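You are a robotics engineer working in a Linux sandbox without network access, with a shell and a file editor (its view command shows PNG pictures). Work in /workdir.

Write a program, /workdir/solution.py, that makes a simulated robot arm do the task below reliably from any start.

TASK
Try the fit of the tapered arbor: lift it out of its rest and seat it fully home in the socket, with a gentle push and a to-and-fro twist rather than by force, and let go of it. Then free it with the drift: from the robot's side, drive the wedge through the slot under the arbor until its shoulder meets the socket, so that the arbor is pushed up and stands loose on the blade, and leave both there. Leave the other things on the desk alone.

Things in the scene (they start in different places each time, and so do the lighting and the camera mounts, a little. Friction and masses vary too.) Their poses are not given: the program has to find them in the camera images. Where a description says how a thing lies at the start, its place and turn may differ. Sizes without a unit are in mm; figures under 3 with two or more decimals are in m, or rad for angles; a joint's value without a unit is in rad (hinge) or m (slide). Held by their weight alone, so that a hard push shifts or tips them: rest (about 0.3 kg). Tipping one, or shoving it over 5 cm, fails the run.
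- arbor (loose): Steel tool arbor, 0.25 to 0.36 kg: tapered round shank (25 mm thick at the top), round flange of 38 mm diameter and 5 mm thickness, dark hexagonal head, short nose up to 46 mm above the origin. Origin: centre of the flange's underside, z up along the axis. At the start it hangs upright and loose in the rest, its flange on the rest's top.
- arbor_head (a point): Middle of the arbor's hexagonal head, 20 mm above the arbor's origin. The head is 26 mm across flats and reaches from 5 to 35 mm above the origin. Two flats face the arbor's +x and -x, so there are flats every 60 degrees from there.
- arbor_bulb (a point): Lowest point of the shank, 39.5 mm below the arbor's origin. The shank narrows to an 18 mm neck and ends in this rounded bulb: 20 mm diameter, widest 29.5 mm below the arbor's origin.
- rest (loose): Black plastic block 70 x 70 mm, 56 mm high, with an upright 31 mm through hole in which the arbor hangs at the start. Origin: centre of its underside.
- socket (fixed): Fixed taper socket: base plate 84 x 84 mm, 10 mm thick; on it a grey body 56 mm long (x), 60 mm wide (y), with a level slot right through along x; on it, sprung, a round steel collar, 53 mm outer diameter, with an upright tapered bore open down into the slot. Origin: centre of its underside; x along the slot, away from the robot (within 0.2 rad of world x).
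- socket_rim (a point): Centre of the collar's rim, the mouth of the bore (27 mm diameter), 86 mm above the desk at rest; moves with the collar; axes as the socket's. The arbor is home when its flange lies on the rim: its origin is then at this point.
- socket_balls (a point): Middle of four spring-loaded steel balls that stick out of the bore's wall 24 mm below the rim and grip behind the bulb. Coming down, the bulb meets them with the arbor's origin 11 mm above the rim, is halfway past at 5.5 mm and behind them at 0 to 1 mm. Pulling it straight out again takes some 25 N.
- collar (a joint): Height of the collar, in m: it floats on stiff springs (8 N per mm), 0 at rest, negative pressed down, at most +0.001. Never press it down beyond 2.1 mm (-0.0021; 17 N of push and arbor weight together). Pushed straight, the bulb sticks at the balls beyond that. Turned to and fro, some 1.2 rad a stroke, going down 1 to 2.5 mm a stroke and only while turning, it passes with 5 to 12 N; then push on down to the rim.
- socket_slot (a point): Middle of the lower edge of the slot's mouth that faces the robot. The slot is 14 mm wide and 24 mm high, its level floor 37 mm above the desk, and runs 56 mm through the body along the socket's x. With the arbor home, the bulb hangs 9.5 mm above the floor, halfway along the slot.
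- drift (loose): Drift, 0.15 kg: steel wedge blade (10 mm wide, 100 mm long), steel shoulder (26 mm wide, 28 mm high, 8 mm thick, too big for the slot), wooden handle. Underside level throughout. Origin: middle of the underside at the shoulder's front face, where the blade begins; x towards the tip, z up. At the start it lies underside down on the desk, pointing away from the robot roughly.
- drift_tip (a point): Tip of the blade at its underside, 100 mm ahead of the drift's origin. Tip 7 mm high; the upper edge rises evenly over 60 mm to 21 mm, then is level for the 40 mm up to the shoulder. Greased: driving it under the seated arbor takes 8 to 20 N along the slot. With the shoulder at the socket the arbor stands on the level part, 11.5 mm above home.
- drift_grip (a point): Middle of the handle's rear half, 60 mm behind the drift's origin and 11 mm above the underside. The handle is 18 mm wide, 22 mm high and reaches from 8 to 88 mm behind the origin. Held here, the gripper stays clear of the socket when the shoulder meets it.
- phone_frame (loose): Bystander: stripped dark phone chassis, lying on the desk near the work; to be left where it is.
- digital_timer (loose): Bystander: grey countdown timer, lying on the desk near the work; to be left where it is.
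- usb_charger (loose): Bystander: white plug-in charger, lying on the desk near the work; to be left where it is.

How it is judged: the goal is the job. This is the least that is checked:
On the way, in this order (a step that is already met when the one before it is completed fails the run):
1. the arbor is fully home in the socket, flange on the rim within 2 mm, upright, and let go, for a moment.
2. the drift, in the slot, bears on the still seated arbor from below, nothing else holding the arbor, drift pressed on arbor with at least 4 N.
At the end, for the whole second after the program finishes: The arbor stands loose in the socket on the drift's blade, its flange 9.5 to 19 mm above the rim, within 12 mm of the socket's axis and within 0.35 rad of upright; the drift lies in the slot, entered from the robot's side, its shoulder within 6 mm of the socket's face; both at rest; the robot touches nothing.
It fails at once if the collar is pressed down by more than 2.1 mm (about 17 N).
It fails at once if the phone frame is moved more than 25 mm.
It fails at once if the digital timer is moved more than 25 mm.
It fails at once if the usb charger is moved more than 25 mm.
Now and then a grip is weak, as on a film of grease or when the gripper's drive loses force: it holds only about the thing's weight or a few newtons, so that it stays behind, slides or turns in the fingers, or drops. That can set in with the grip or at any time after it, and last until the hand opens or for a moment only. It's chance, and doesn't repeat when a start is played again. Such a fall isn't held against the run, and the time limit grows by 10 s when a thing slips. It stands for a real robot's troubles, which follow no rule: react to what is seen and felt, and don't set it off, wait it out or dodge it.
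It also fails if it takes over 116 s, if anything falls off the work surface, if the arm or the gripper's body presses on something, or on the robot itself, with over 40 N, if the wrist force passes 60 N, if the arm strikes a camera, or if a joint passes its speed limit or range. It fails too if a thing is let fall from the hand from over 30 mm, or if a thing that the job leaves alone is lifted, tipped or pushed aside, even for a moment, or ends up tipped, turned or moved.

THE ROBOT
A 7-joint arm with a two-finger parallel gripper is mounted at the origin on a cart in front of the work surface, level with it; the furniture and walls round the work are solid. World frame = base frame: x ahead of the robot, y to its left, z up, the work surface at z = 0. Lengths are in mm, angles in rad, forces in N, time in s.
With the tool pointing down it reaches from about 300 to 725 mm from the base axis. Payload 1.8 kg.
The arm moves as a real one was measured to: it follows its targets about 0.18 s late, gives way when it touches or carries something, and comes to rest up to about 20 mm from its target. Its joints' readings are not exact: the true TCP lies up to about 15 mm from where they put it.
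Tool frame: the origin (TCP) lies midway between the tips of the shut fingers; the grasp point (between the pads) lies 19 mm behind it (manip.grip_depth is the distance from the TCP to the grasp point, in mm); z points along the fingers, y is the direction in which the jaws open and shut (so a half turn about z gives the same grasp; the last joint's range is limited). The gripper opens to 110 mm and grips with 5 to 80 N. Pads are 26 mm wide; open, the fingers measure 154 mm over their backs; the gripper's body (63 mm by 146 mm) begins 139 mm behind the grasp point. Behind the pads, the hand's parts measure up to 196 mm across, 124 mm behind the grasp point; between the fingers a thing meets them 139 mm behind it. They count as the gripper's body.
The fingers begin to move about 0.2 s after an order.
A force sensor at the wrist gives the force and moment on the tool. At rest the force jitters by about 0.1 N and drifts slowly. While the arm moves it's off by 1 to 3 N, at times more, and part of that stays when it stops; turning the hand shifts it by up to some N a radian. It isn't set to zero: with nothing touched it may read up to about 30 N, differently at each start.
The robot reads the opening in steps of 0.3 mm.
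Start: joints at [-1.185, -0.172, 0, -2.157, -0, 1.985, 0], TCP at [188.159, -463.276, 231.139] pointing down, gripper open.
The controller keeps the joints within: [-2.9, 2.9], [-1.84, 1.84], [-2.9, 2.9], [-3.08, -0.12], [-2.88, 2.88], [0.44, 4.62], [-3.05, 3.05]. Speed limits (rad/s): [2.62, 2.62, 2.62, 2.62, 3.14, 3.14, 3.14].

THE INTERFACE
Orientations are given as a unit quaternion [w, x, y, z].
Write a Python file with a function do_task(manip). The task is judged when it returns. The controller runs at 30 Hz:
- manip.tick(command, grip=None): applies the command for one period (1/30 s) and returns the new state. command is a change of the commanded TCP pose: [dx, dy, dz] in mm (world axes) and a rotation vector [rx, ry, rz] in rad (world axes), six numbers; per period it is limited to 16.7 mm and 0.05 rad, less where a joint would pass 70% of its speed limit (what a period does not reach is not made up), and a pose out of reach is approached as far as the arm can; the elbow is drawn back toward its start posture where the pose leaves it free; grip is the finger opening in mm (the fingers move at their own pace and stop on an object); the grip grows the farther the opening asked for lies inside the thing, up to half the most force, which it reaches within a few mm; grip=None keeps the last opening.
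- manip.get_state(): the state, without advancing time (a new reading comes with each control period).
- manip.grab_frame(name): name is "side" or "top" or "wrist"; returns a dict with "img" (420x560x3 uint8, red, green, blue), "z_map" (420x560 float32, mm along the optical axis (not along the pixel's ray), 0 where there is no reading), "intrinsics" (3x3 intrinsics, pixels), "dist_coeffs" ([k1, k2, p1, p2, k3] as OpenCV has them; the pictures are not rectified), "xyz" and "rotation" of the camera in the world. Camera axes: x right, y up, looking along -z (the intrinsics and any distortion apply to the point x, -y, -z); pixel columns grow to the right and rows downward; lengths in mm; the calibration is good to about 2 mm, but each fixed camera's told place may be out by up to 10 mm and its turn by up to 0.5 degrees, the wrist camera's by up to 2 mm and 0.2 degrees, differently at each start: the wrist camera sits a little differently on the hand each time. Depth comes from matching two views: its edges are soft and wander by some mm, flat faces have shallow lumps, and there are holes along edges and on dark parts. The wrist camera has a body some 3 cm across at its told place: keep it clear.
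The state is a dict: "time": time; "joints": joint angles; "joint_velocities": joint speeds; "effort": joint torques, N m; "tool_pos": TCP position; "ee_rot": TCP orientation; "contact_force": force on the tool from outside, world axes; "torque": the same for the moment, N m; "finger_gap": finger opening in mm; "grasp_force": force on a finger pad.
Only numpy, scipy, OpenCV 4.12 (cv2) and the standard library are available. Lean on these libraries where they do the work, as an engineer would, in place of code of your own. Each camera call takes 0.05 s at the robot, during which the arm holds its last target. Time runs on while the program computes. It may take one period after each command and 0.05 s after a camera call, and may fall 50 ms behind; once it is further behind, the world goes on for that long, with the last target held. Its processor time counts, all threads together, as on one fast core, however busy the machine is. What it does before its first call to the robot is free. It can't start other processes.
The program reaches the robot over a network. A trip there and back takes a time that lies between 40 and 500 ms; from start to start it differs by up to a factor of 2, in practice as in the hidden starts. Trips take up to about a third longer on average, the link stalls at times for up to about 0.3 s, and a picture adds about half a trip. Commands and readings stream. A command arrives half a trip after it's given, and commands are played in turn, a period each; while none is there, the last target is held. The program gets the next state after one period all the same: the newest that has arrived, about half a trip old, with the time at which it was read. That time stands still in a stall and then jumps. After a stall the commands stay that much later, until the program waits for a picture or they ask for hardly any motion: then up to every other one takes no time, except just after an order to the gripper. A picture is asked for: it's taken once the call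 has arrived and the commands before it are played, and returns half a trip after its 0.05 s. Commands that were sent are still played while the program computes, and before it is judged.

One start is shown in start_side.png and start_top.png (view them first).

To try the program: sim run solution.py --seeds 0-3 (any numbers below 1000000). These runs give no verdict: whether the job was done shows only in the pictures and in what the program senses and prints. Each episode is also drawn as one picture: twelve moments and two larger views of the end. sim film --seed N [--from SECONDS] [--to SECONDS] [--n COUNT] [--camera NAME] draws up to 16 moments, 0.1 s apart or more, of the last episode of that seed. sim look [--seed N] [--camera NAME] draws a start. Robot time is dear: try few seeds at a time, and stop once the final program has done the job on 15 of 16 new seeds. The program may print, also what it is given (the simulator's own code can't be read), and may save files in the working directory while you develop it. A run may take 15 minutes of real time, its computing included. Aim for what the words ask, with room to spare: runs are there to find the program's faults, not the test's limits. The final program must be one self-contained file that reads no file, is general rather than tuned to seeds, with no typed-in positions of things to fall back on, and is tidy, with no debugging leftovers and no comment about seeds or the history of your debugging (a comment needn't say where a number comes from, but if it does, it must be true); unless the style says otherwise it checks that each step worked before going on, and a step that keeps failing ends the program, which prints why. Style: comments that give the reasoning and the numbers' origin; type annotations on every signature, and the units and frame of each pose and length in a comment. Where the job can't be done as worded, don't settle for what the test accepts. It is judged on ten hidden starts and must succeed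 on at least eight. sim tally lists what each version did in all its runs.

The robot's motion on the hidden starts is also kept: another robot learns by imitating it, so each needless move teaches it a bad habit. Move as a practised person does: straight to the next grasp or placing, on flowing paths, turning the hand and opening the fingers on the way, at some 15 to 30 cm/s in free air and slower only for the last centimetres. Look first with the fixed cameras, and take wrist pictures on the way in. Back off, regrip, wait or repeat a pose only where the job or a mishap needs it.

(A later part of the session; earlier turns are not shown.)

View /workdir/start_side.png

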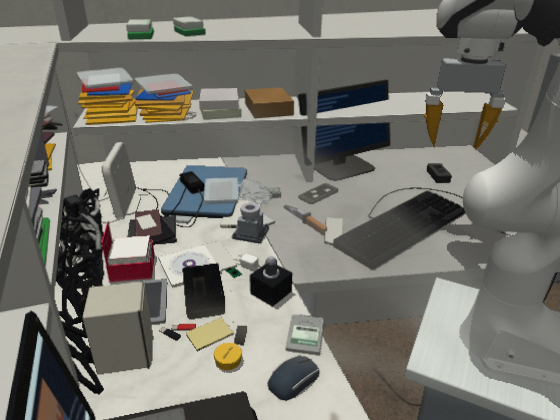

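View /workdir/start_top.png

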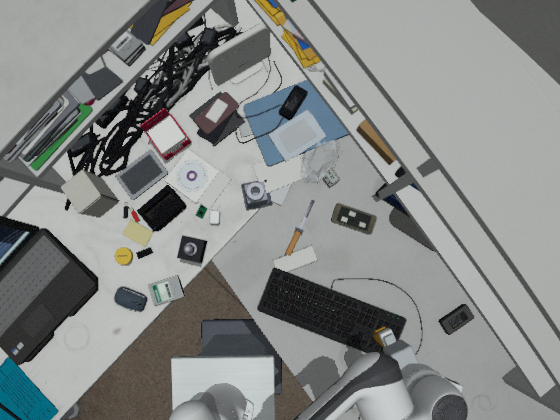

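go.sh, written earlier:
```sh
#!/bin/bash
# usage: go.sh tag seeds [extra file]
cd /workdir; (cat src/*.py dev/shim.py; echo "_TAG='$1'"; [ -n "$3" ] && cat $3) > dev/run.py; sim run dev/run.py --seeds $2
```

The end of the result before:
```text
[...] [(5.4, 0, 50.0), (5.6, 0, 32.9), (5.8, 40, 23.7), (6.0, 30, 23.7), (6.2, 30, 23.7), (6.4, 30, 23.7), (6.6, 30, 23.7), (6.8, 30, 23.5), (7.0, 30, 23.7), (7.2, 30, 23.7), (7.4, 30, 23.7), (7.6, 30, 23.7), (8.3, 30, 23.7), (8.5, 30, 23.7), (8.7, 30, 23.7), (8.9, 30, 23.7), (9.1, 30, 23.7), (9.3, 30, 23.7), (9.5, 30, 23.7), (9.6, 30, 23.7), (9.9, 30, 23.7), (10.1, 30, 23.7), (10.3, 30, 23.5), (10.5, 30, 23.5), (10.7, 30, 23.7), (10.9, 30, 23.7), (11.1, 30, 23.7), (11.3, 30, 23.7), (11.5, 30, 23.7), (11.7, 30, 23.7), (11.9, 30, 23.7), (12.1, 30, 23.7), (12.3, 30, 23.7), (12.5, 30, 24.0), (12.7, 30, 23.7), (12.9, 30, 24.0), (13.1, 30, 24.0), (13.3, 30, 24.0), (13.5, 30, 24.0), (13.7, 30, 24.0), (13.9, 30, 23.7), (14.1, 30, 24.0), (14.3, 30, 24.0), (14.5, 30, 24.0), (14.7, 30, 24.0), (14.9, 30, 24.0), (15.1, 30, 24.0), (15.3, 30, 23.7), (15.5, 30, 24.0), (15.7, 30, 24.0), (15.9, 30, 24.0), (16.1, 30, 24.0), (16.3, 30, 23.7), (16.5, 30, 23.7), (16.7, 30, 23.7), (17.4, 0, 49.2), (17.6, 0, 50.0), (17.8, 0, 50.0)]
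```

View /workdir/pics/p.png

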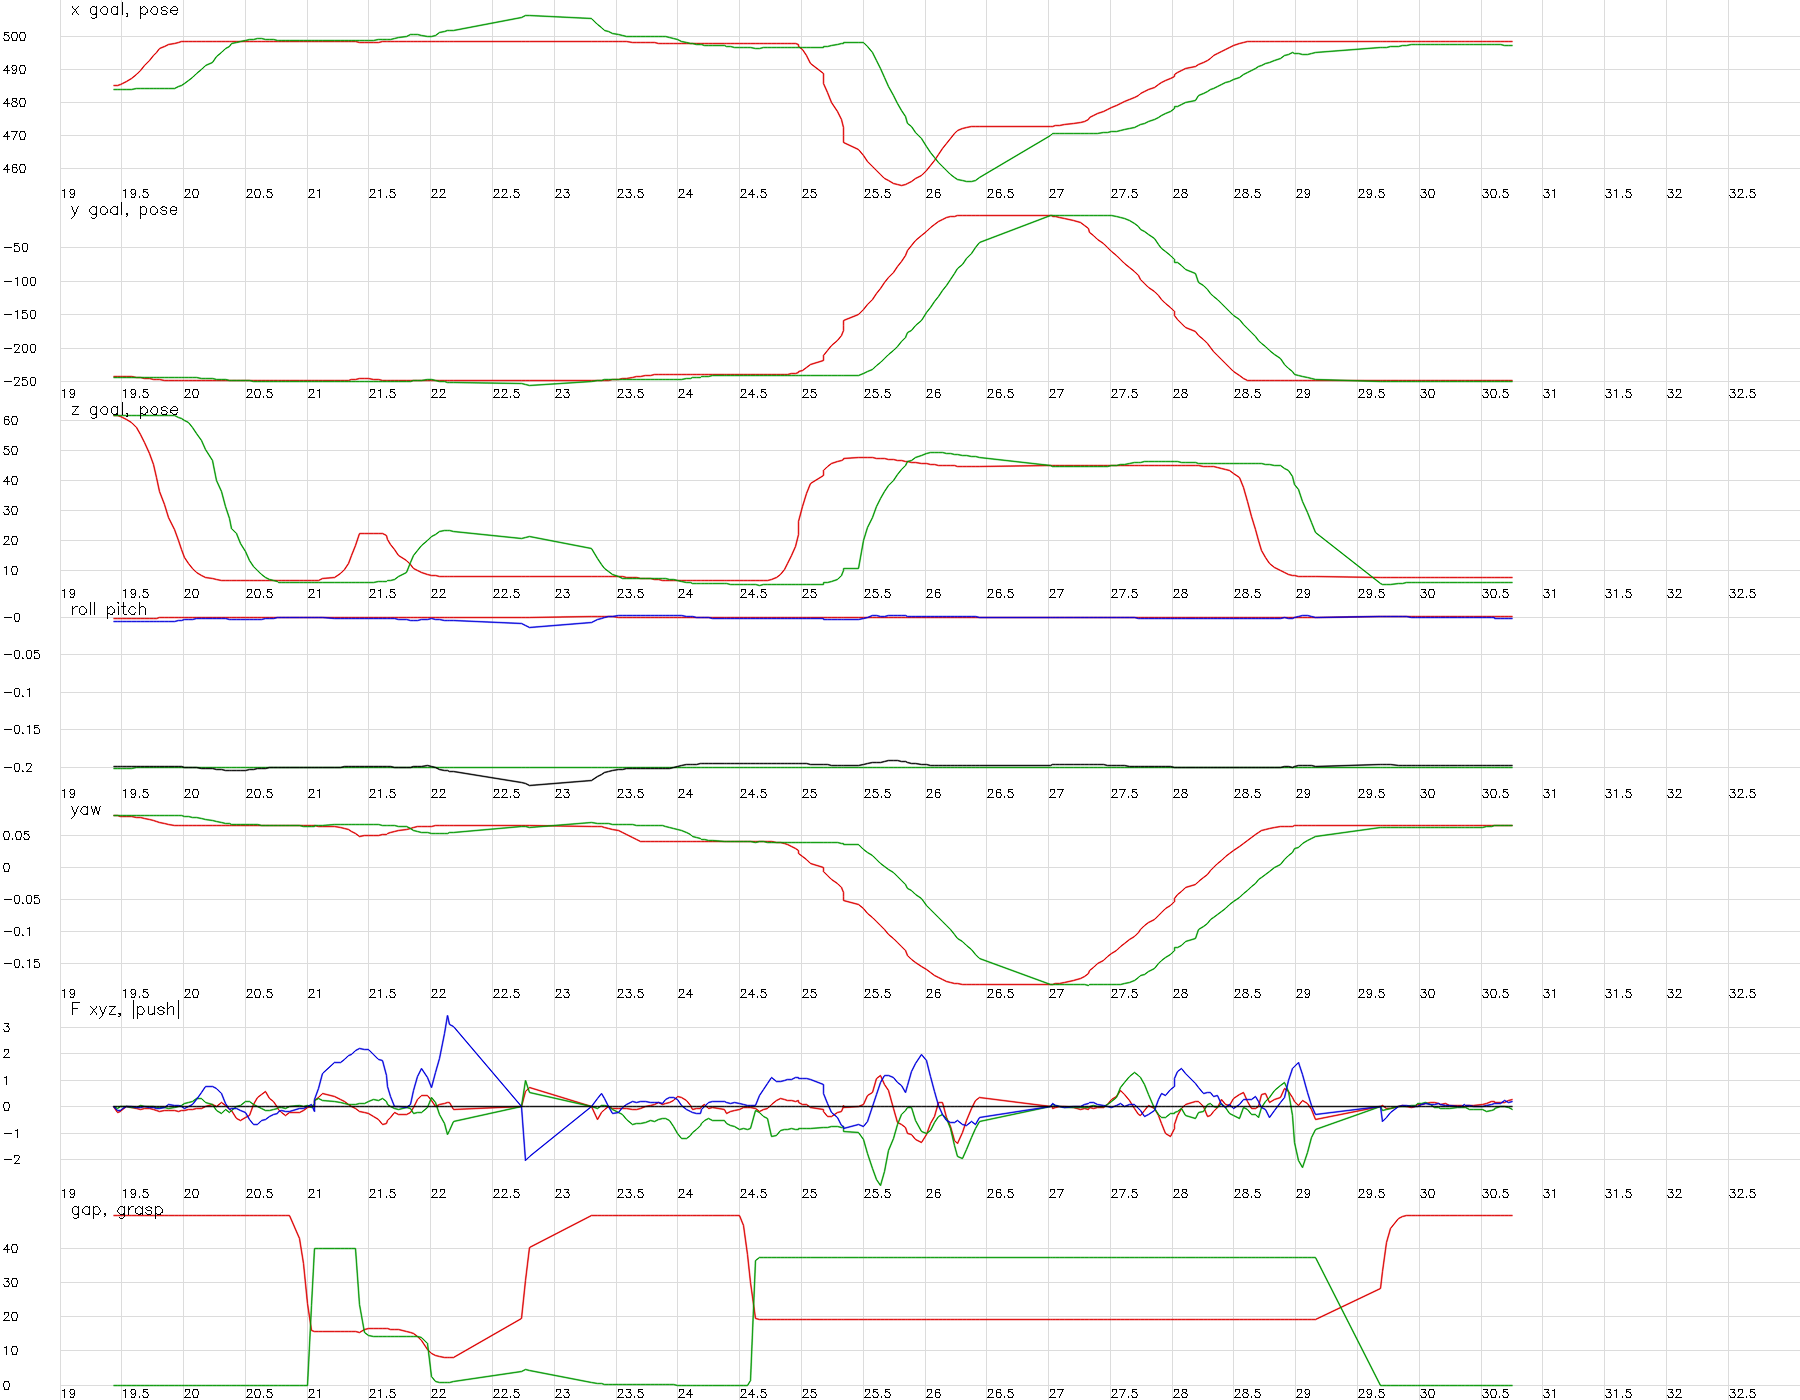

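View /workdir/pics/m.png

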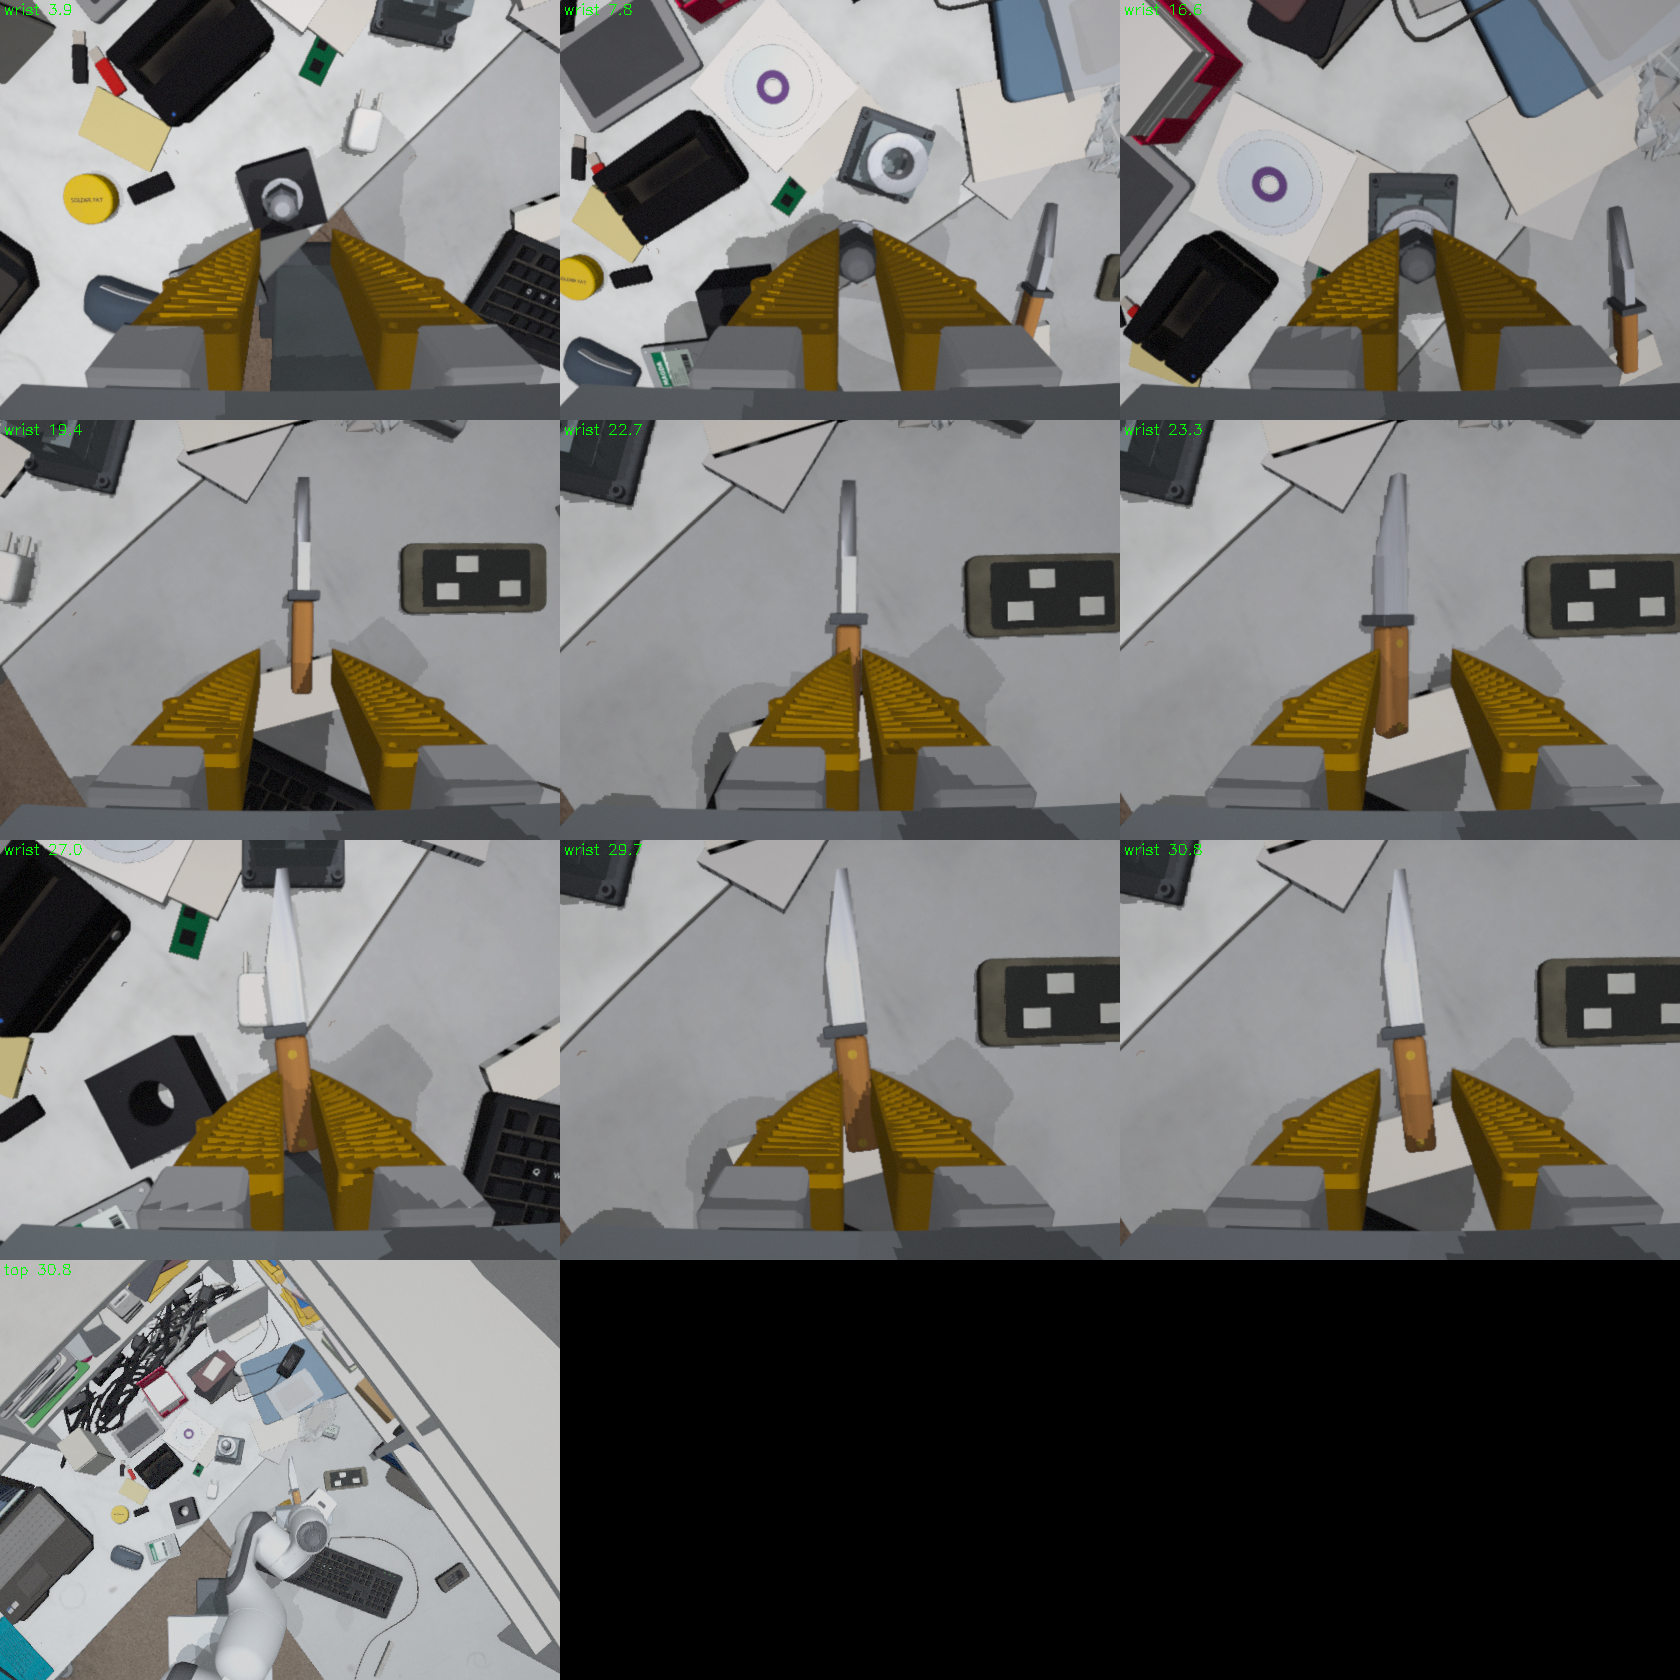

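```bash
cd /workdir && python - <<'E'
def sub(fn, old, new):
    s=open(fn).read(); assert s.count(old)==1,(fn,old[:50],s.count(old)); open(fn,'w').write(s.replace(old,new))
d='src/d_task.py'
s=open(d).read();i=s.index('def set_back');j=s.index('def sight_arbor')
s=s[:i]+'''def set_back(arm: Arm, grasp: Pose, width: float) -> None:
    """Take a slipping thing (width in mm) back to where the hand took it, the TCP's world pose grasp."""
    def lost() -> bool:
        return not holding(arm, width)

    # The readings lag: the fingers may yet slide off it, and must not then come down on top of it.
    if not arm.hold(lost, arm.delay + 0.2):
        end = grasp.shifted(UP * 1.5)
        above = np.r_[end.p[:2], max(end.p[2], arm.goal.p[2])]
        arm.follow(curve(arm.goal, end, [above] * 3, speed=180, ramp=0.5, creep=(6, 35)), leaving=True,
                   stop=lambda: lost() or arm.force[2] > 10)


'''+s[j:]
open(d,'w').write(s)
sub(d,'''            if not lost():
                set_back(arm, start)
''','''            set_back(arm, start, HEAD_WIDTH)
''')
sub(d,'''            set_back(arm, spot @ HANDLE_GRASP)
            let_go''','''            set_back(arm, spot @ HANDLE_GRASP, HANDLE_WIDTH)
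            let_go''')
sub(d,'''    set_back(arm, spot @ HANDLE_GRASP)
    return socket
''','''    set_back(arm, spot @ HANDLE_GRASP, HANDLE_WIDTH)
    clear = HANDLE_HEIGHT + 12 - arm.goal.p[2]
    if not holding(arm, HANDLE_WIDTH) and clear > 0:
        # Fingers that have shut on top of the handle would roll it over as they open.
        arm.follow(curve(arm.goal, arm.goal.shifted(UP * clear), speed=120, ramp=0.3), leaving=True)
    return socket
''')
# imitation: count a case from any grip that real events leave alone
s=open('dev/h_drop.py').read()
s=s.replace("""    if s.log[-1]['grasp_force'] < 0.02 or""","""    if _W['n'] / 30 <= after and (_W['last'] > width + 5 or s.log[-1]['grasp_force'] < 0.02): _W['n'] = None; return grip
    if s.log[-1]['grasp_force'] < 0.02 or""")
open('dev/h_drop.py','w').write(s)
E
cat > dev/cases.json <<'E'
[[18,0.6,99,18.6],[18,3.3,99,18.6],[18,4.3,99,18.6],[18,0.05,99,18.1]]
E
dev/go.sh PEEKk 30-33 dev/h_drop.py | grep -vE "^    [0-9] "; python dev/ev.py | tail -4
```

```text
seed 30: ran (37.09 s, 0.39 s of it while the program computed)
  peaks (forces smoothed over 0.04 s; joint_speed as a share of its limit): {'wrist_N': 15.32, 'joint_speed': 0.44}
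  printed:
    CASE [18, 0.6, 99, 18.6]
    grip 23.715 [-0.54 -0.73  1.78 -0.   -0.    0.  ]
    held [-0.81  0.    8.22] [-1.5  -0.67  8.31] [ 652.7  -134.71   -0.18] 0.03903999999999998
    nose [ 1.98 -0.48 -0.35]
    drift [ 552.8  -239.38    0.  ] 0.0 15.81 [-0.57  0.06  1.25 -0.    0.   -0.  ]
    The drift is slipping in the fingers.
    The drift needs a new grip.
    drift [ 507.25 -186.33    0.  ] 0.0 15.045000000000002 [-0.31  1.02  1.19  0.   -0.   -0.  ]
    held [ 0.11 -0.15  0.1   1.82 -5.85 -8.85]
    support 0.5894451141357422
    mouth [0.04 0.84 0.18 0.   0.   0.  ]
    entry -0.4426773957543694
    driven 101.30851738215256 -0.9230815814598184 13.058005651089552 7.393572150349141 146 True
    Done: the arbor stands 11.1 mm above home, the shoulder 0.1 mm from the socket.
    collar peak 9.4 delay 0.31..0.44
    data/r_PEEKk_459915.pkl
seed 31: ran (39.58 s, 0.43 s of it while the program computed)
  peaks (forces smoothed over 0.04 s; joint_speed as a share of its limit): {'wrist_N': 18.86, 'joint_speed': 0.4}
  printed:
    CASE [18, 0.05, 99, 18.1]
    grip 23.715 [-0.51 -0.23  1.16  0.    0.   -0.  ]
    held [-0.46  0.    8.84] [-0.78  1.48  8.51] [ 650.43 -108.39    0.09] -0.006319999999999999
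    nose [ 0.61 -0.65  0.24]
    drift [ 518.49 -349.01    0.  ] 0.0 15.81 [ 0.39  0.08  0.82  0.   -0.   -0.  ]
    The drift is slipping in the fingers.
    The drift needs a new grip.
    drift [ 518.89 -351.05    0.  ] 0.0 15.81 [-0.04  0.75  0.41  0.    0.   -0.  ]
    held [-0.15  1.4  -0.75  0.64 -5.27 -3.13]
    support 0.5964971780776978
    mouth [ 0.59 -0.56 -0.09  0.    0.    0.  ]
    entry 0.10157361704009348
    driven 100.62476002370849 -0.32718701818641155 15.128094865937754 8.273859196414477 155 True
    Done: the arbor stands 11.8 mm above home, the shoulder 2.3 mm from the socket.
    collar peak 9.5 delay 0.36..0.56
    data/r_PEEKk_468987.pkl
seed 32: ran (34.5 s, 0.42 s of it while the program computed)
  peaks (forces smoothed over 0.04 s; joint_speed as a share of its limit): {'wrist_N': 19.07, 'joint_speed': 0.43}
  printed:
    CASE [18, 4.3, 99, 18.6]
    grip 23.715 [-0.5   0.    1.67  0.   -0.   -0.  ]
    held [-0.46  0.    8.33] [ 0.03 -0.13  8.75] [ 635.24 -104.12   -0.47] -0.07368000000000002
    nose [ 1.96 -1.18 -0.39]
    drift [ 524.52 -290.11    0.  ] 0.0 15.81 [-0.19  0.27  1.08 -0.    0.   -0.  ]
    held [-0.14 -0.3  -0.14 -0.96 -8.4   4.62]
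    support 0.7591715455055237
    mouth [-0.23 -0.72  0.47  0.    0.    0.  ]
    entry 0.13110595791904545
    driven 126.9805281670208 -0.03606349401594003 20.09767733158599 14.492361759449567 174 True
    Done: the arbor stands 11.1 mm above home, the shoulder 1.6 mm from the socket.
    collar peak 9.4 delay 0.35..0.58
    data/r_PEEKk_490306.pkl
seed 33: ran (49.85 s, 0.43 s of it while the program computed)
  peaks (forces smoothed over 0.04 s; joint_speed as a share of its limit): {'wrist_N': 20.93, 'joint_speed': 0.56}
  printed:
    CASE [18, 3.3, 99, 18.6]
    grip 23.715 [-1.51 -1.01  2.05  0.   -0.   -0.  ]
    held [-1.58  0.    7.95] [-1.14 -0.32  7.89] [649.93 -77.77  -0.31] -0.09240000000000001
    nose [ 1.62 -0.14 -0.07]
    drift [ 515.75 -242.35    0.  ] 0.0 15.81 [-0.09 -0.03  1.27 -0.    0.    0.  ]
    held [-0.43  0.27 -0.55  0.7  -8.96 -3.37]
    support 0.7372636795043945
    mouth [-0.18  0.02  0.31  0.    0.   -0.  ]
    entry 0.5105892059218238
    driven 51.66248744542334 -0.12923237177371472 1.6684041412532742 0.0 92 False
    The drift needs a new grip.
    drift [548.15 -67.42  19.33] 0.22615943178282485 15.81 [-10.08   3.91  -3.87   0.    -0.03  -0.01]
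    The drift is slipping in the fingers.
    The drift needs a new grip.
    drift [ 510.92 -245.17    0.  ] 0.0 14.790000000000001 [-4.19  4.54 -0.72  0.01 -0.01 -0.  ]
    held [ -0.22  -0.29   0.06   4.1    6.34 -20.56]
    support 0.7225131988525391
    mouth [ 0.01  0.07  0.    0.    0.   -0.  ]
    entry 0.2585778447973521
    driven 101.6603443717863 -1.3602386861727875 16.746854604469988 9.482469464650041 166 True
    Done: the arbor stands 11.5 mm above home, the shoulder 0.7 mm from the socket.
    collar peak 9.1 delay 0.35..0.58
    data/r_PEEKk_496996.pkl
seed 30 drawn, picture: /workdir/pics/film_42_30.png
seed 31 drawn, picture: /workdir/pics/film_42_31.png
seed 32 drawn, picture: /workdir/pics/film_42_32.png
seed 33 drawn, picture: /workdir/pics/film_42_33.png
4 run
data/r_PEEKk_468987.pkl ['g8 after 0.64 at 21.1 lasts 0.91 force 0.0 gap 10.5..18.1 (opened)']
data/r_PEEKk_459915.pkl ['g8 after 1.10 at 20.9 lasts 0.60 force 0.0 gap 11.7..18.6 (opened)']
data/r_PEEKk_490306.pkl ['g8 after 5.47 at 26.4 lasts 0.62 force 2.6 gap 16.6..18.6']
data/r_PEEKk_496996.pkl ['g8 after 4.53 at 25.8 lasts 1.08 force 0.7 gap 7.9..18.6 (opened)', 'g8 after 0.19 at 31.6 lasts 1.42 force 11.6 gap 16.3..16.8']
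```

```bash
cd /workdir && python dev/pl.py data/r_PEEKk_496996.pkl 22 42; python dev/frames.py data/r_PEEKk_496996.pkl
```

View /workdir/pics/p.png

View /workdir/pics/m.png

```text
[('top', np.float64(0.5)), ('wrist', np.float64(3.9)), ('wrist', np.float64(8.0)), ('wrist', np.float64(16.9)), ('wrist', np.float64(19.6)), ('wrist', np.float64(23.4)), ('wrist', np.float64(27.5)), ('wrist', np.float64(28.0)), ('wrist', np.float64(29.6)), ('wrist', np.float64(34.6)), ('wrist', np.float64(35.1)), ('wrist', np.float64(38.7)), ('wrist', np.float64(45.2)), ('wrist', np.float64(47.3)), ('top', np.float64(47.3))]
```

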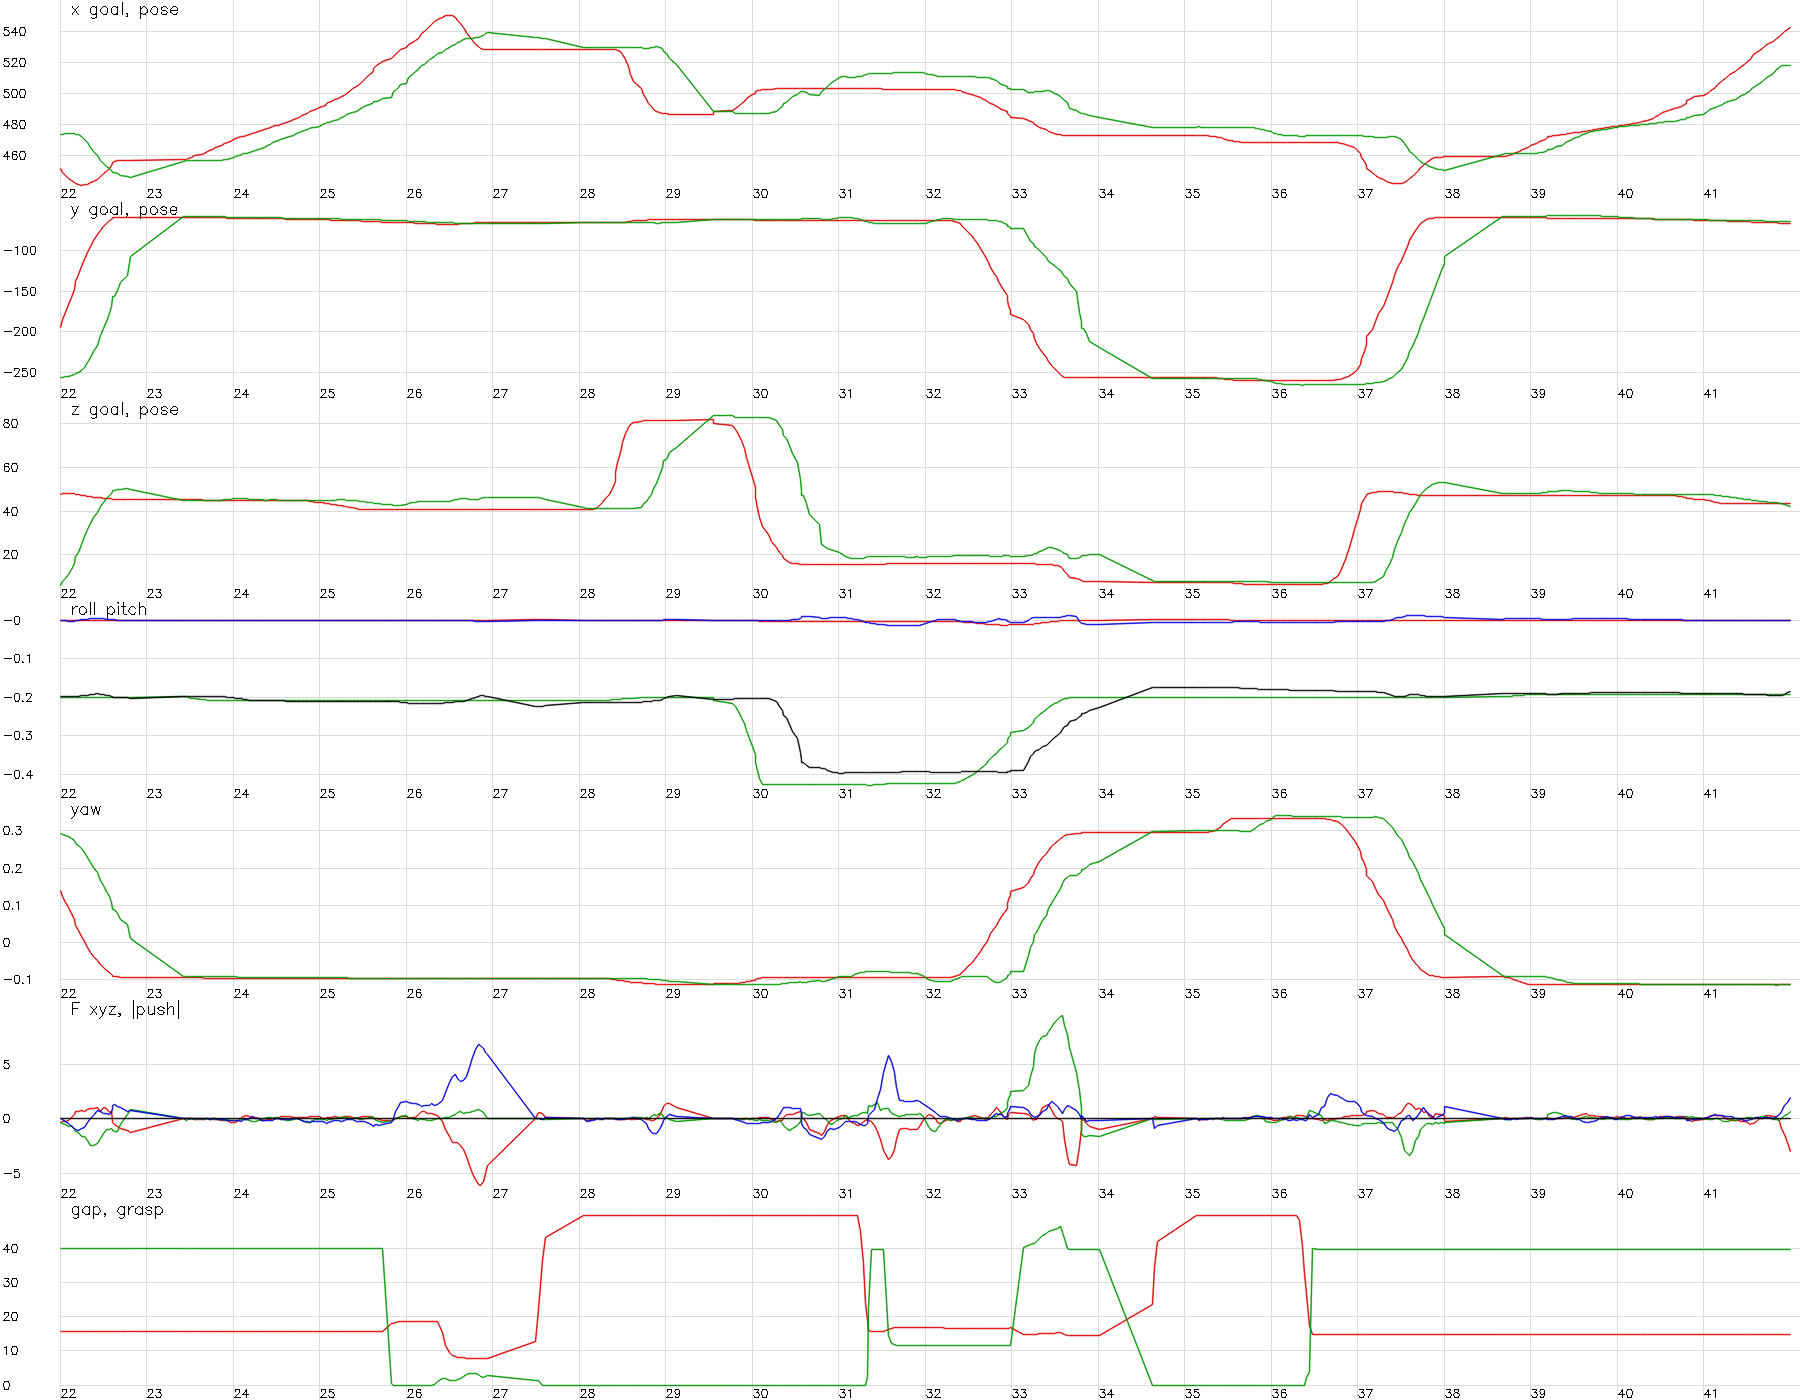

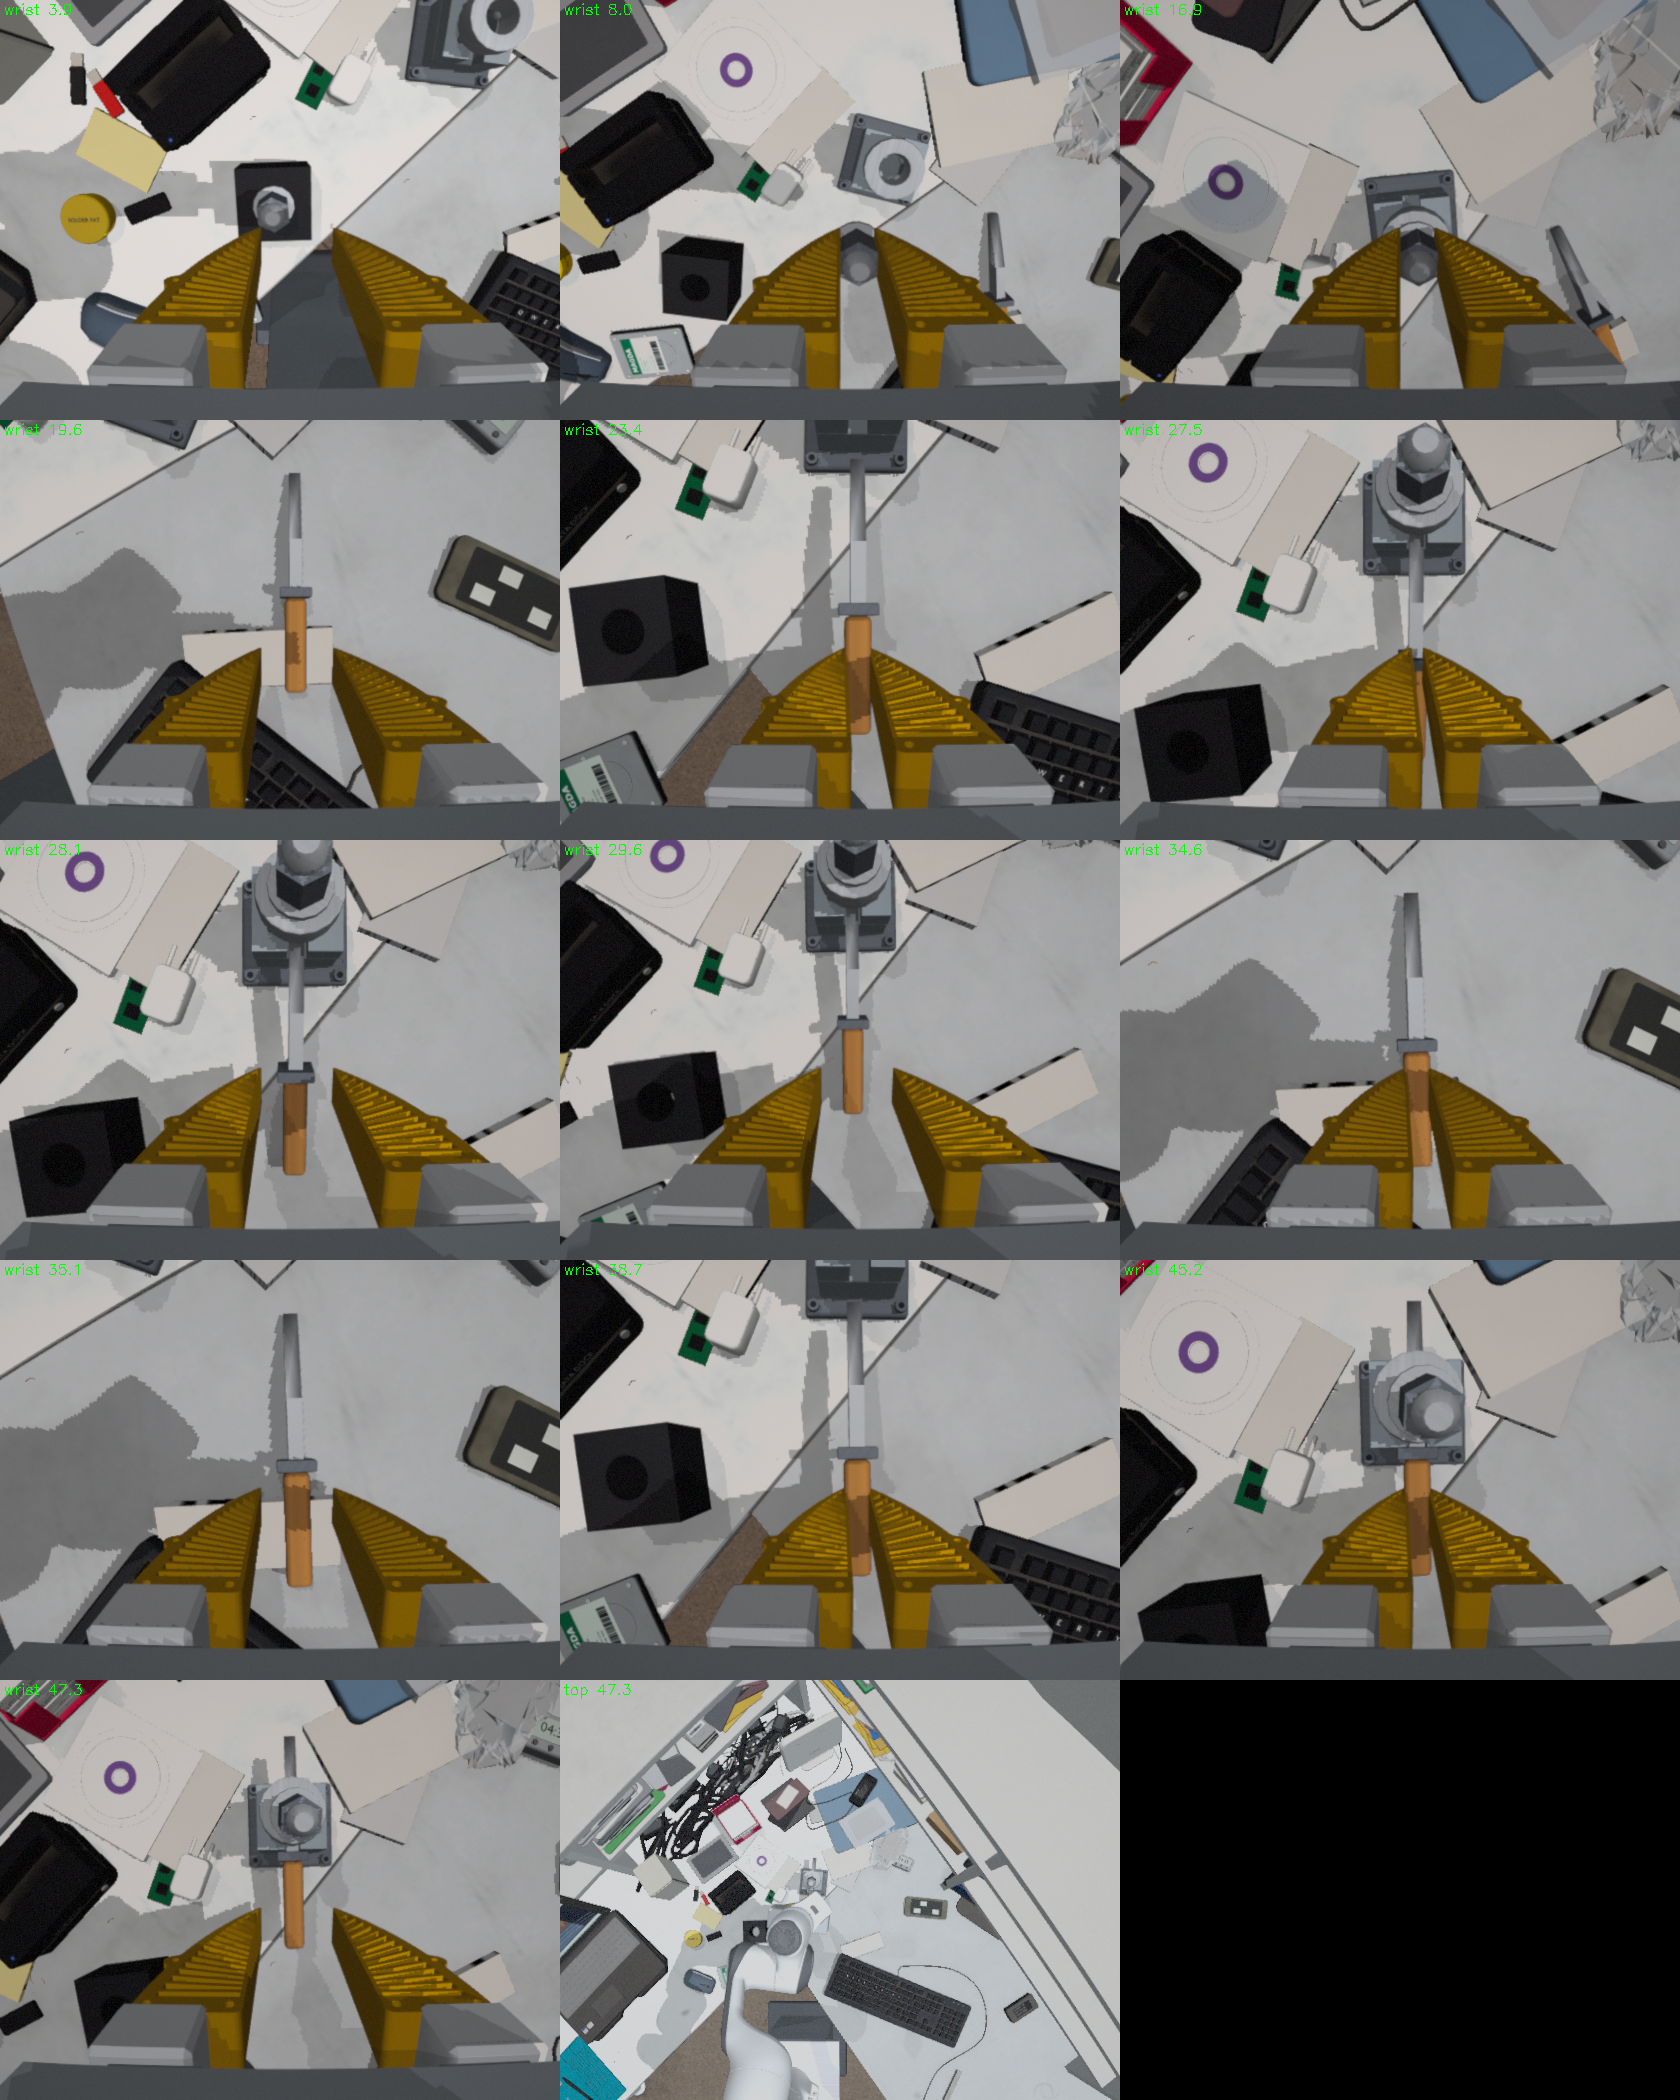

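```bash
cd /workdir && python dev/t8.py | tail -11; python - <<'E'
import sys;sys.path.insert(0,'dev')
from lib import *
log,fr=pickle.load(open('data/r_PEEKk_496996.pkl','rb'))
for l in log:
    if 29.5<l['time']<31.6 and log.index(l)%3==0 if False else False: pass
for k,l in enumerate(log):
    if (29.5<l['time']<32 or 34<l['time']<37 or 43<l['time']) and k%6==0:
        J=S.kinematics(l['joints'])[1]
        print('%.2f'%l['time'],l['joints'],'smin %.3f'%np.linalg.svd(J)[1][-1],S.Pose(*l['cmd']).minus(S.Pose(l['tool_pos'],q2R(l['ee_rot'])))*[1,1,1,1e3,1e3,1e3],l['trim']*[1,1,1,1e3,1e3,1e3])
E
```

```text
r_PEEKi_471362.pkl max v 0.40 j7 t 11.0 asked 0.52 j6 t 21.7 n>.7 0 j6max 2.80 trim [2.16 1.66 1.07]
r_PEEKi_492748.pkl max v 0.40 j7 t 13.0 asked 0.50 j6 t 25.8 n>.7 0 j6max 2.79 trim [2.5  2.95 1.55]
r_PEEKi_476756.pkl max v 0.40 j7 t 13.3 asked 0.51 j4 t 19.7 n>.7 0 j6max 2.80 trim [2.08 1.37 0.59]
r_PEEKi_478832.pkl max v 0.43 j7 t 22.9 asked 0.44 j4 t 17.5 n>.7 0 j6max 2.81 trim [3.16 1.75 0.9 ]
r_PEEKj_486110.pkl max v 0.40 j7 t 10.8 asked 0.52 j6 t 22.9 n>.7 0 j6max 2.81 trim [2.19 1.69 1.4 ]
r_PEEKj_497601.pkl max v 0.42 j7 t 4.4 asked 0.52 j4 t 15.7 n>.7 0 j6max 2.85 trim [4.7  2.83 0.91]
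r_PEEKj_465446.pkl max v 0.40 j7 t 15.5 asked 0.53 j2 t 6.3 n>.7 0 j6max 2.80 trim [3.43 1.14 1.67]
r_PEEKk_468987.pkl max v 0.40 j7 t 14.4 asked 0.48 j4 t 21.1 n>.7 0 j6max 2.80 trim [2.43 1.34 1.21]
r_PEEKk_459915.pkl max v 0.44 j7 t 17.4 asked 0.59 j4 t 16.4 n>.7 0 j6max 2.85 trim [2.49 1.6  0.69]
r_PEEKk_490306.pkl max v 0.43 j7 t 18.6 asked 0.45 j4 t 17.4 n>.7 0 j6max 2.81 trim [2.48 1.64 1.13]
r_PEEKk_496996.pkl max v 0.55 j5 t 30.8 asked 6.50 j5 t 30.1 n>.7 7 j6max 3.21 trim [8.83 3.19 4.46]
29.55 [-0.2  -0.16  0.07 -2.63  0.01  2.69 -0.03] smin 0.208 [ -2.16   3.46  -0.26   7.21 -13.77 -18.74] [-1.88  0.18  0.13 -0.72  4.22 -3.44]
29.88 [-0.2  -0.16  0.07 -2.63  0.01  2.69 -0.03] smin 0.208 [  3.87   3.51 -19.75   4.3  -52.39  14.18] [-2.2   0.28 -0.31 -0.07  5.46 -3.31]
30.04 [-0.2  -0.16  0.07 -2.63  0.01  2.69 -0.03] smin 0.208 [  10.07    3.12  -45.58  -13.47 -170.85   23.8 ] [-2.26  0.39 -0.62  0.37  5.83 -3.09]
30.28 [-0.19 -0.15  0.06 -2.65  0.01  2.73 -0.03] smin 0.200 [  18.36   -3.12  -55.36  -26.43 -195.52   13.43] [-2.26  0.4  -0.79  0.37  5.83 -2.93]
30.47 [-0.18 -0.11  0.05 -2.72  0.03  2.92 -0.06] smin 0.133 [  11.45   -3.32  -45.06  -20.49 -120.86   10.97] [-2.26  0.4  -0.79  0.37  5.83 -2.93]
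30.60 [-0.1  -0.06 -0.01 -2.78  0.17  3.11 -0.17] smin 0.053 [  7.49  -7.21 -28.11 -29.35 -47.14   4.94] [-2.26  0.29 -0.82 -0.1   5.82 -2.77]
30.88 [-0.02  0.04 -0.   -2.75  0.53  3.19 -0.46] smin 0.020 [  0.17  -7.95  -7.41 -29.97 -31.35  -4.99] [-2.26  0.29 -0.82 -0.1   5.82 -2.77]
31.08 [-0.07  0.06  0.07 -2.73  0.62  3.2  -0.54] smin 0.022 [ -4.62 -10.17  -3.51 -30.64 -27.82 -16.1 ] [-2.26  0.29 -0.82 -0.1   5.82 -2.77]
31.28 [-0.06  0.06  0.04 -2.73  0.57  3.21 -0.52] smin 0.022 [ -6.21  -6.03  -3.36 -20.55 -28.15 -25.53] [-2.26  0.29 -0.82 -0.1   5.82 -2.77]
31.45 [-0.02  0.06 -0.02 -2.73  0.49  3.21 -0.46] smin 0.021 [ -7.25  -2.65   0.26 -11.22 -35.7  -31.35] [-2.26  0.29 -0.82 -0.1   5.82 -2.77]
31.68 [ 0.01  0.06 -0.05 -2.73  0.45  3.21 -0.41] smin 0.021 [-12.94   1.13   4.81   2.23 -37.48 -22.43] [-2.26  0.29 -0.82 -0.1   5.82 -2.77]
31.85 [ 0.01  0.06 -0.05 -2.73  0.42  3.21 -0.39] smin 0.021 [-13.14  -0.15   5.26  -2.2  -38.88 -21.52] [-2.26  0.29 -0.82 -0.1   5.82 -2.77]
34.66 [-0.41  0.2  -0.13 -2.38  0.32  2.69 -1.11] smin 0.193 [ -5.1   -5.84  -2.42  -4.93 -18.94 -16.66] [-3.87 -1.37 -2.43 -3.81  5.82 -1.29]
35.30 [-0.42  0.2  -0.12 -2.38  0.32  2.69 -1.11] smin 0.194 [ -7.9   -5.67  -0.88  -1.87 -24.33  -9.59] [-4.74 -1.14 -2.52 -0.91  2.53 -2.19]
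35.48 [-0.42  0.2  -0.12 -2.38  0.32  2.69 -1.11] smin 0.194 [-13.34  -2.9   -0.43  24.13 -17.06  41.72] [-5.79 -0.84 -2.63  2.53 -1.4  -3.22]
35.69 [-0.43  0.2  -0.11 -2.38  0.32  2.69 -1.11] smin 0.195 [-15.47  -4.82  -2.08  17.16 -23.18  53.27] [-6.84 -0.66 -2.73  5.84 -5.34 -3.57]
35.88 [-0.46  0.2  -0.09 -2.38  0.32  2.69 -1.14] smin 0.197 [-14.23  -4.54  -1.79  11.75 -25.51   2.87] [-7.54 -0.66 -2.78  7.73 -7.95 -3.57]
36.08 [-0.48  0.2  -0.08 -2.38  0.32  2.69 -1.18] smin 0.199 [-10.91  -1.08  -0.76   7.1  -28.75 -23.5 ] [-7.54 -0.66 -2.78  7.73 -7.95 -3.57]
36.26 [-0.49  0.2  -0.07 -2.38  0.32  2.69 -1.18] smin 0.199 [-10.92   1.24   0.13   5.98 -28.66 -20.64] [-7.54 -0.66 -2.78  7.73 -7.95 -3.57]
36.44 [-0.5   0.2  -0.07 -2.38  0.32  2.69 -1.18] smin 0.199 [-11.63   1.36   0.69   5.05 -28.73 -20.55] [-7.54 -0.66 -2.78  7.73 -7.95 -3.57]
36.68 [-0.5   0.2  -0.06 -2.38  0.32  2.69 -1.18] smin 0.199 [-12.57   3.88   6.88   5.54 -33.08 -22.35] [-7.54 -0.66 -2.78  7.73 -7.95 -3.57]
36.89 [-0.51  0.2  -0.05 -2.38  0.32  2.69 -1.18] smin 0.199 [-17.51  18.34  27.87  22.39 -26.98 -49.83] [-7.54 -0.66 -2.78  7.73 -7.95 -3.57]
43.07 [-0.22  0.08  0.08 -2.45 -0.04  2.7   0.02] smin 0.204 [  62.51   -8.72   13.82  -10.31 -123.08  -16.34] [ -8.72  -2.38  -4.46   1.77 -15.98  -7.28]
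43.31 [-0.21  0.09  0.07 -2.44 -0.04  2.7   0.02] smin 0.205 [  65.72   -9.29   14.44  -12.62 -126.54  -14.83] [ -8.72  -2.38  -4.46   1.77 -15.98  -7.28]
43.47 [-0.21  0.1   0.07 -2.42 -0.04  2.7   0.02] smin 0.206 [  68.98   -9.87   15.55  -14.13 -130.06  -13.96] [ -8.72  -2.38  -4.46   1.77 -15.98  -7.28]
43.67 [-0.2   0.12  0.06 -2.39 -0.05  2.7   0.02] smin 0.208 [  67.44   -9.81   15.2   -13.99 -124.52  -13.93] [ -8.72  -2.38  -4.46   1.77 -15.98  -7.28]
43.88 [-0.19  0.16  0.06 -2.34 -0.05  2.72  0.02] smin 0.203 [ 37.76  -7.03   6.12  -7.27 -62.7  -16.05] [ -8.72  -2.38  -4.46   1.77 -15.98  -7.28]
44.06 [-0.19  0.16  0.05 -2.34 -0.05  2.72  0.02] smin 0.205 [ 44.01  -7.91   5.93  -6.7  -60.53 -17.29] [ -8.72  -2.38  -4.46   1.77 -15.98  -7.28]
44.27 [-0.18  0.17  0.05 -2.32 -0.05  2.7   0.02] smin 0.210 [ 26.9   -5.71   8.06  -7.45 -85.56 -14.01] [ -8.72  -2.38  -4.46   1.77 -15.98  -7.28]
44.51 [-0.18  0.18  0.05 -2.3  -0.05  2.67  0.02] smin 0.209 [ -3.13  -0.7   -1.24   3.56 -66.79  -1.68] [ -8.72  -2.38  -4.46   1.77 -15.98  -7.28]
45.23 [-0.18  0.18  0.04 -2.33 -0.05  2.71  0.02] smin 0.210 [ -7.48  -0.43  -0.5    8.57 -40.17   1.66] [ -8.72  -2.38  -4.46   1.77 -15.98  -7.28]
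45.41 [-0.18  0.18  0.04 -2.33 -0.05  2.71  0.02] smin 0.209 [-11.95   0.28  -0.82  11.24 -26.53   3.38] [ -8.72  -2.38  -4.46   1.77 -15.98  -7.28]
45.62 [-0.18  0.18  0.04 -2.33 -0.05  2.72  0.02] smin 0.209 [-14.23   0.73  14.57  14.36  -8.68   5.32] [ -8.72  -2.38  -4.46   1.77 -15.98  -7.28]
45.73 [-0.18  0.18  0.04 -2.33 -0.05  2.72  0.02] smin 0.209 [-26.88   1.93  39.63  14.24  -5.8    5.97] [ -8.72  -2.38  -4.46   1.77 -15.98  -7.28]
46.01 [-0.18  0.17  0.04 -2.33 -0.04  2.71  0.01] smin 0.209 [-38.34   2.88  54.76  13.49   2.52   4.64] [ -8.72  -2.38  -4.46   1.77 -15.98  -7.28]
46.22 [-0.18  0.15  0.04 -2.33 -0.03  2.69  0.01] smin 0.210 [-38.89   3.33  50.97  14.48   2.9    4.73] [ -8.72  -2.38  -4.46   1.77 -15.98  -7.28]
46.41 [-0.18  0.1   0.04 -2.33 -0.03  2.63  0.01] smin 0.210 [-32.92   2.99  34.42  13.41  -8.34   5.29] [ -8.83  -2.34  -4.46   1.94 -15.54  -7.22]
46.62 [-0.18  0.03  0.04 -2.34 -0.02  2.57  0.  ] smin 0.211 [-24.15   2.58   8.57  14.14  -9.76   6.15] [ -8.83  -2.34  -4.46   1.94 -15.54  -7.22]
46.80 [-0.18 -0.    0.04 -2.35 -0.02  2.56 -0.  ] smin 0.211 [-20.26   2.47  -1.08  15.26  -5.58   6.59] [ -8.83  -2.34  -4.46   1.94 -15.54  -7.22]
46.98 [-0.17 -0.01  0.04 -2.35 -0.02  2.55 -0.  ] smin 0.212 [-19.18   2.55  -2.07  15.38  -4.97   6.75] [ -8.83  -2.34  -4.46   1.94 -15.54  -7.22]
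47.21 [-0.17 -0.01  0.04 -2.35 -0.02  2.55 -0.  ] smin 0.212 [-18.41   2.54  -1.38  15.19  -6.37   6.79] [ -8.83  -2.34  -4.46   1.94 -15.54  -7.22]
```

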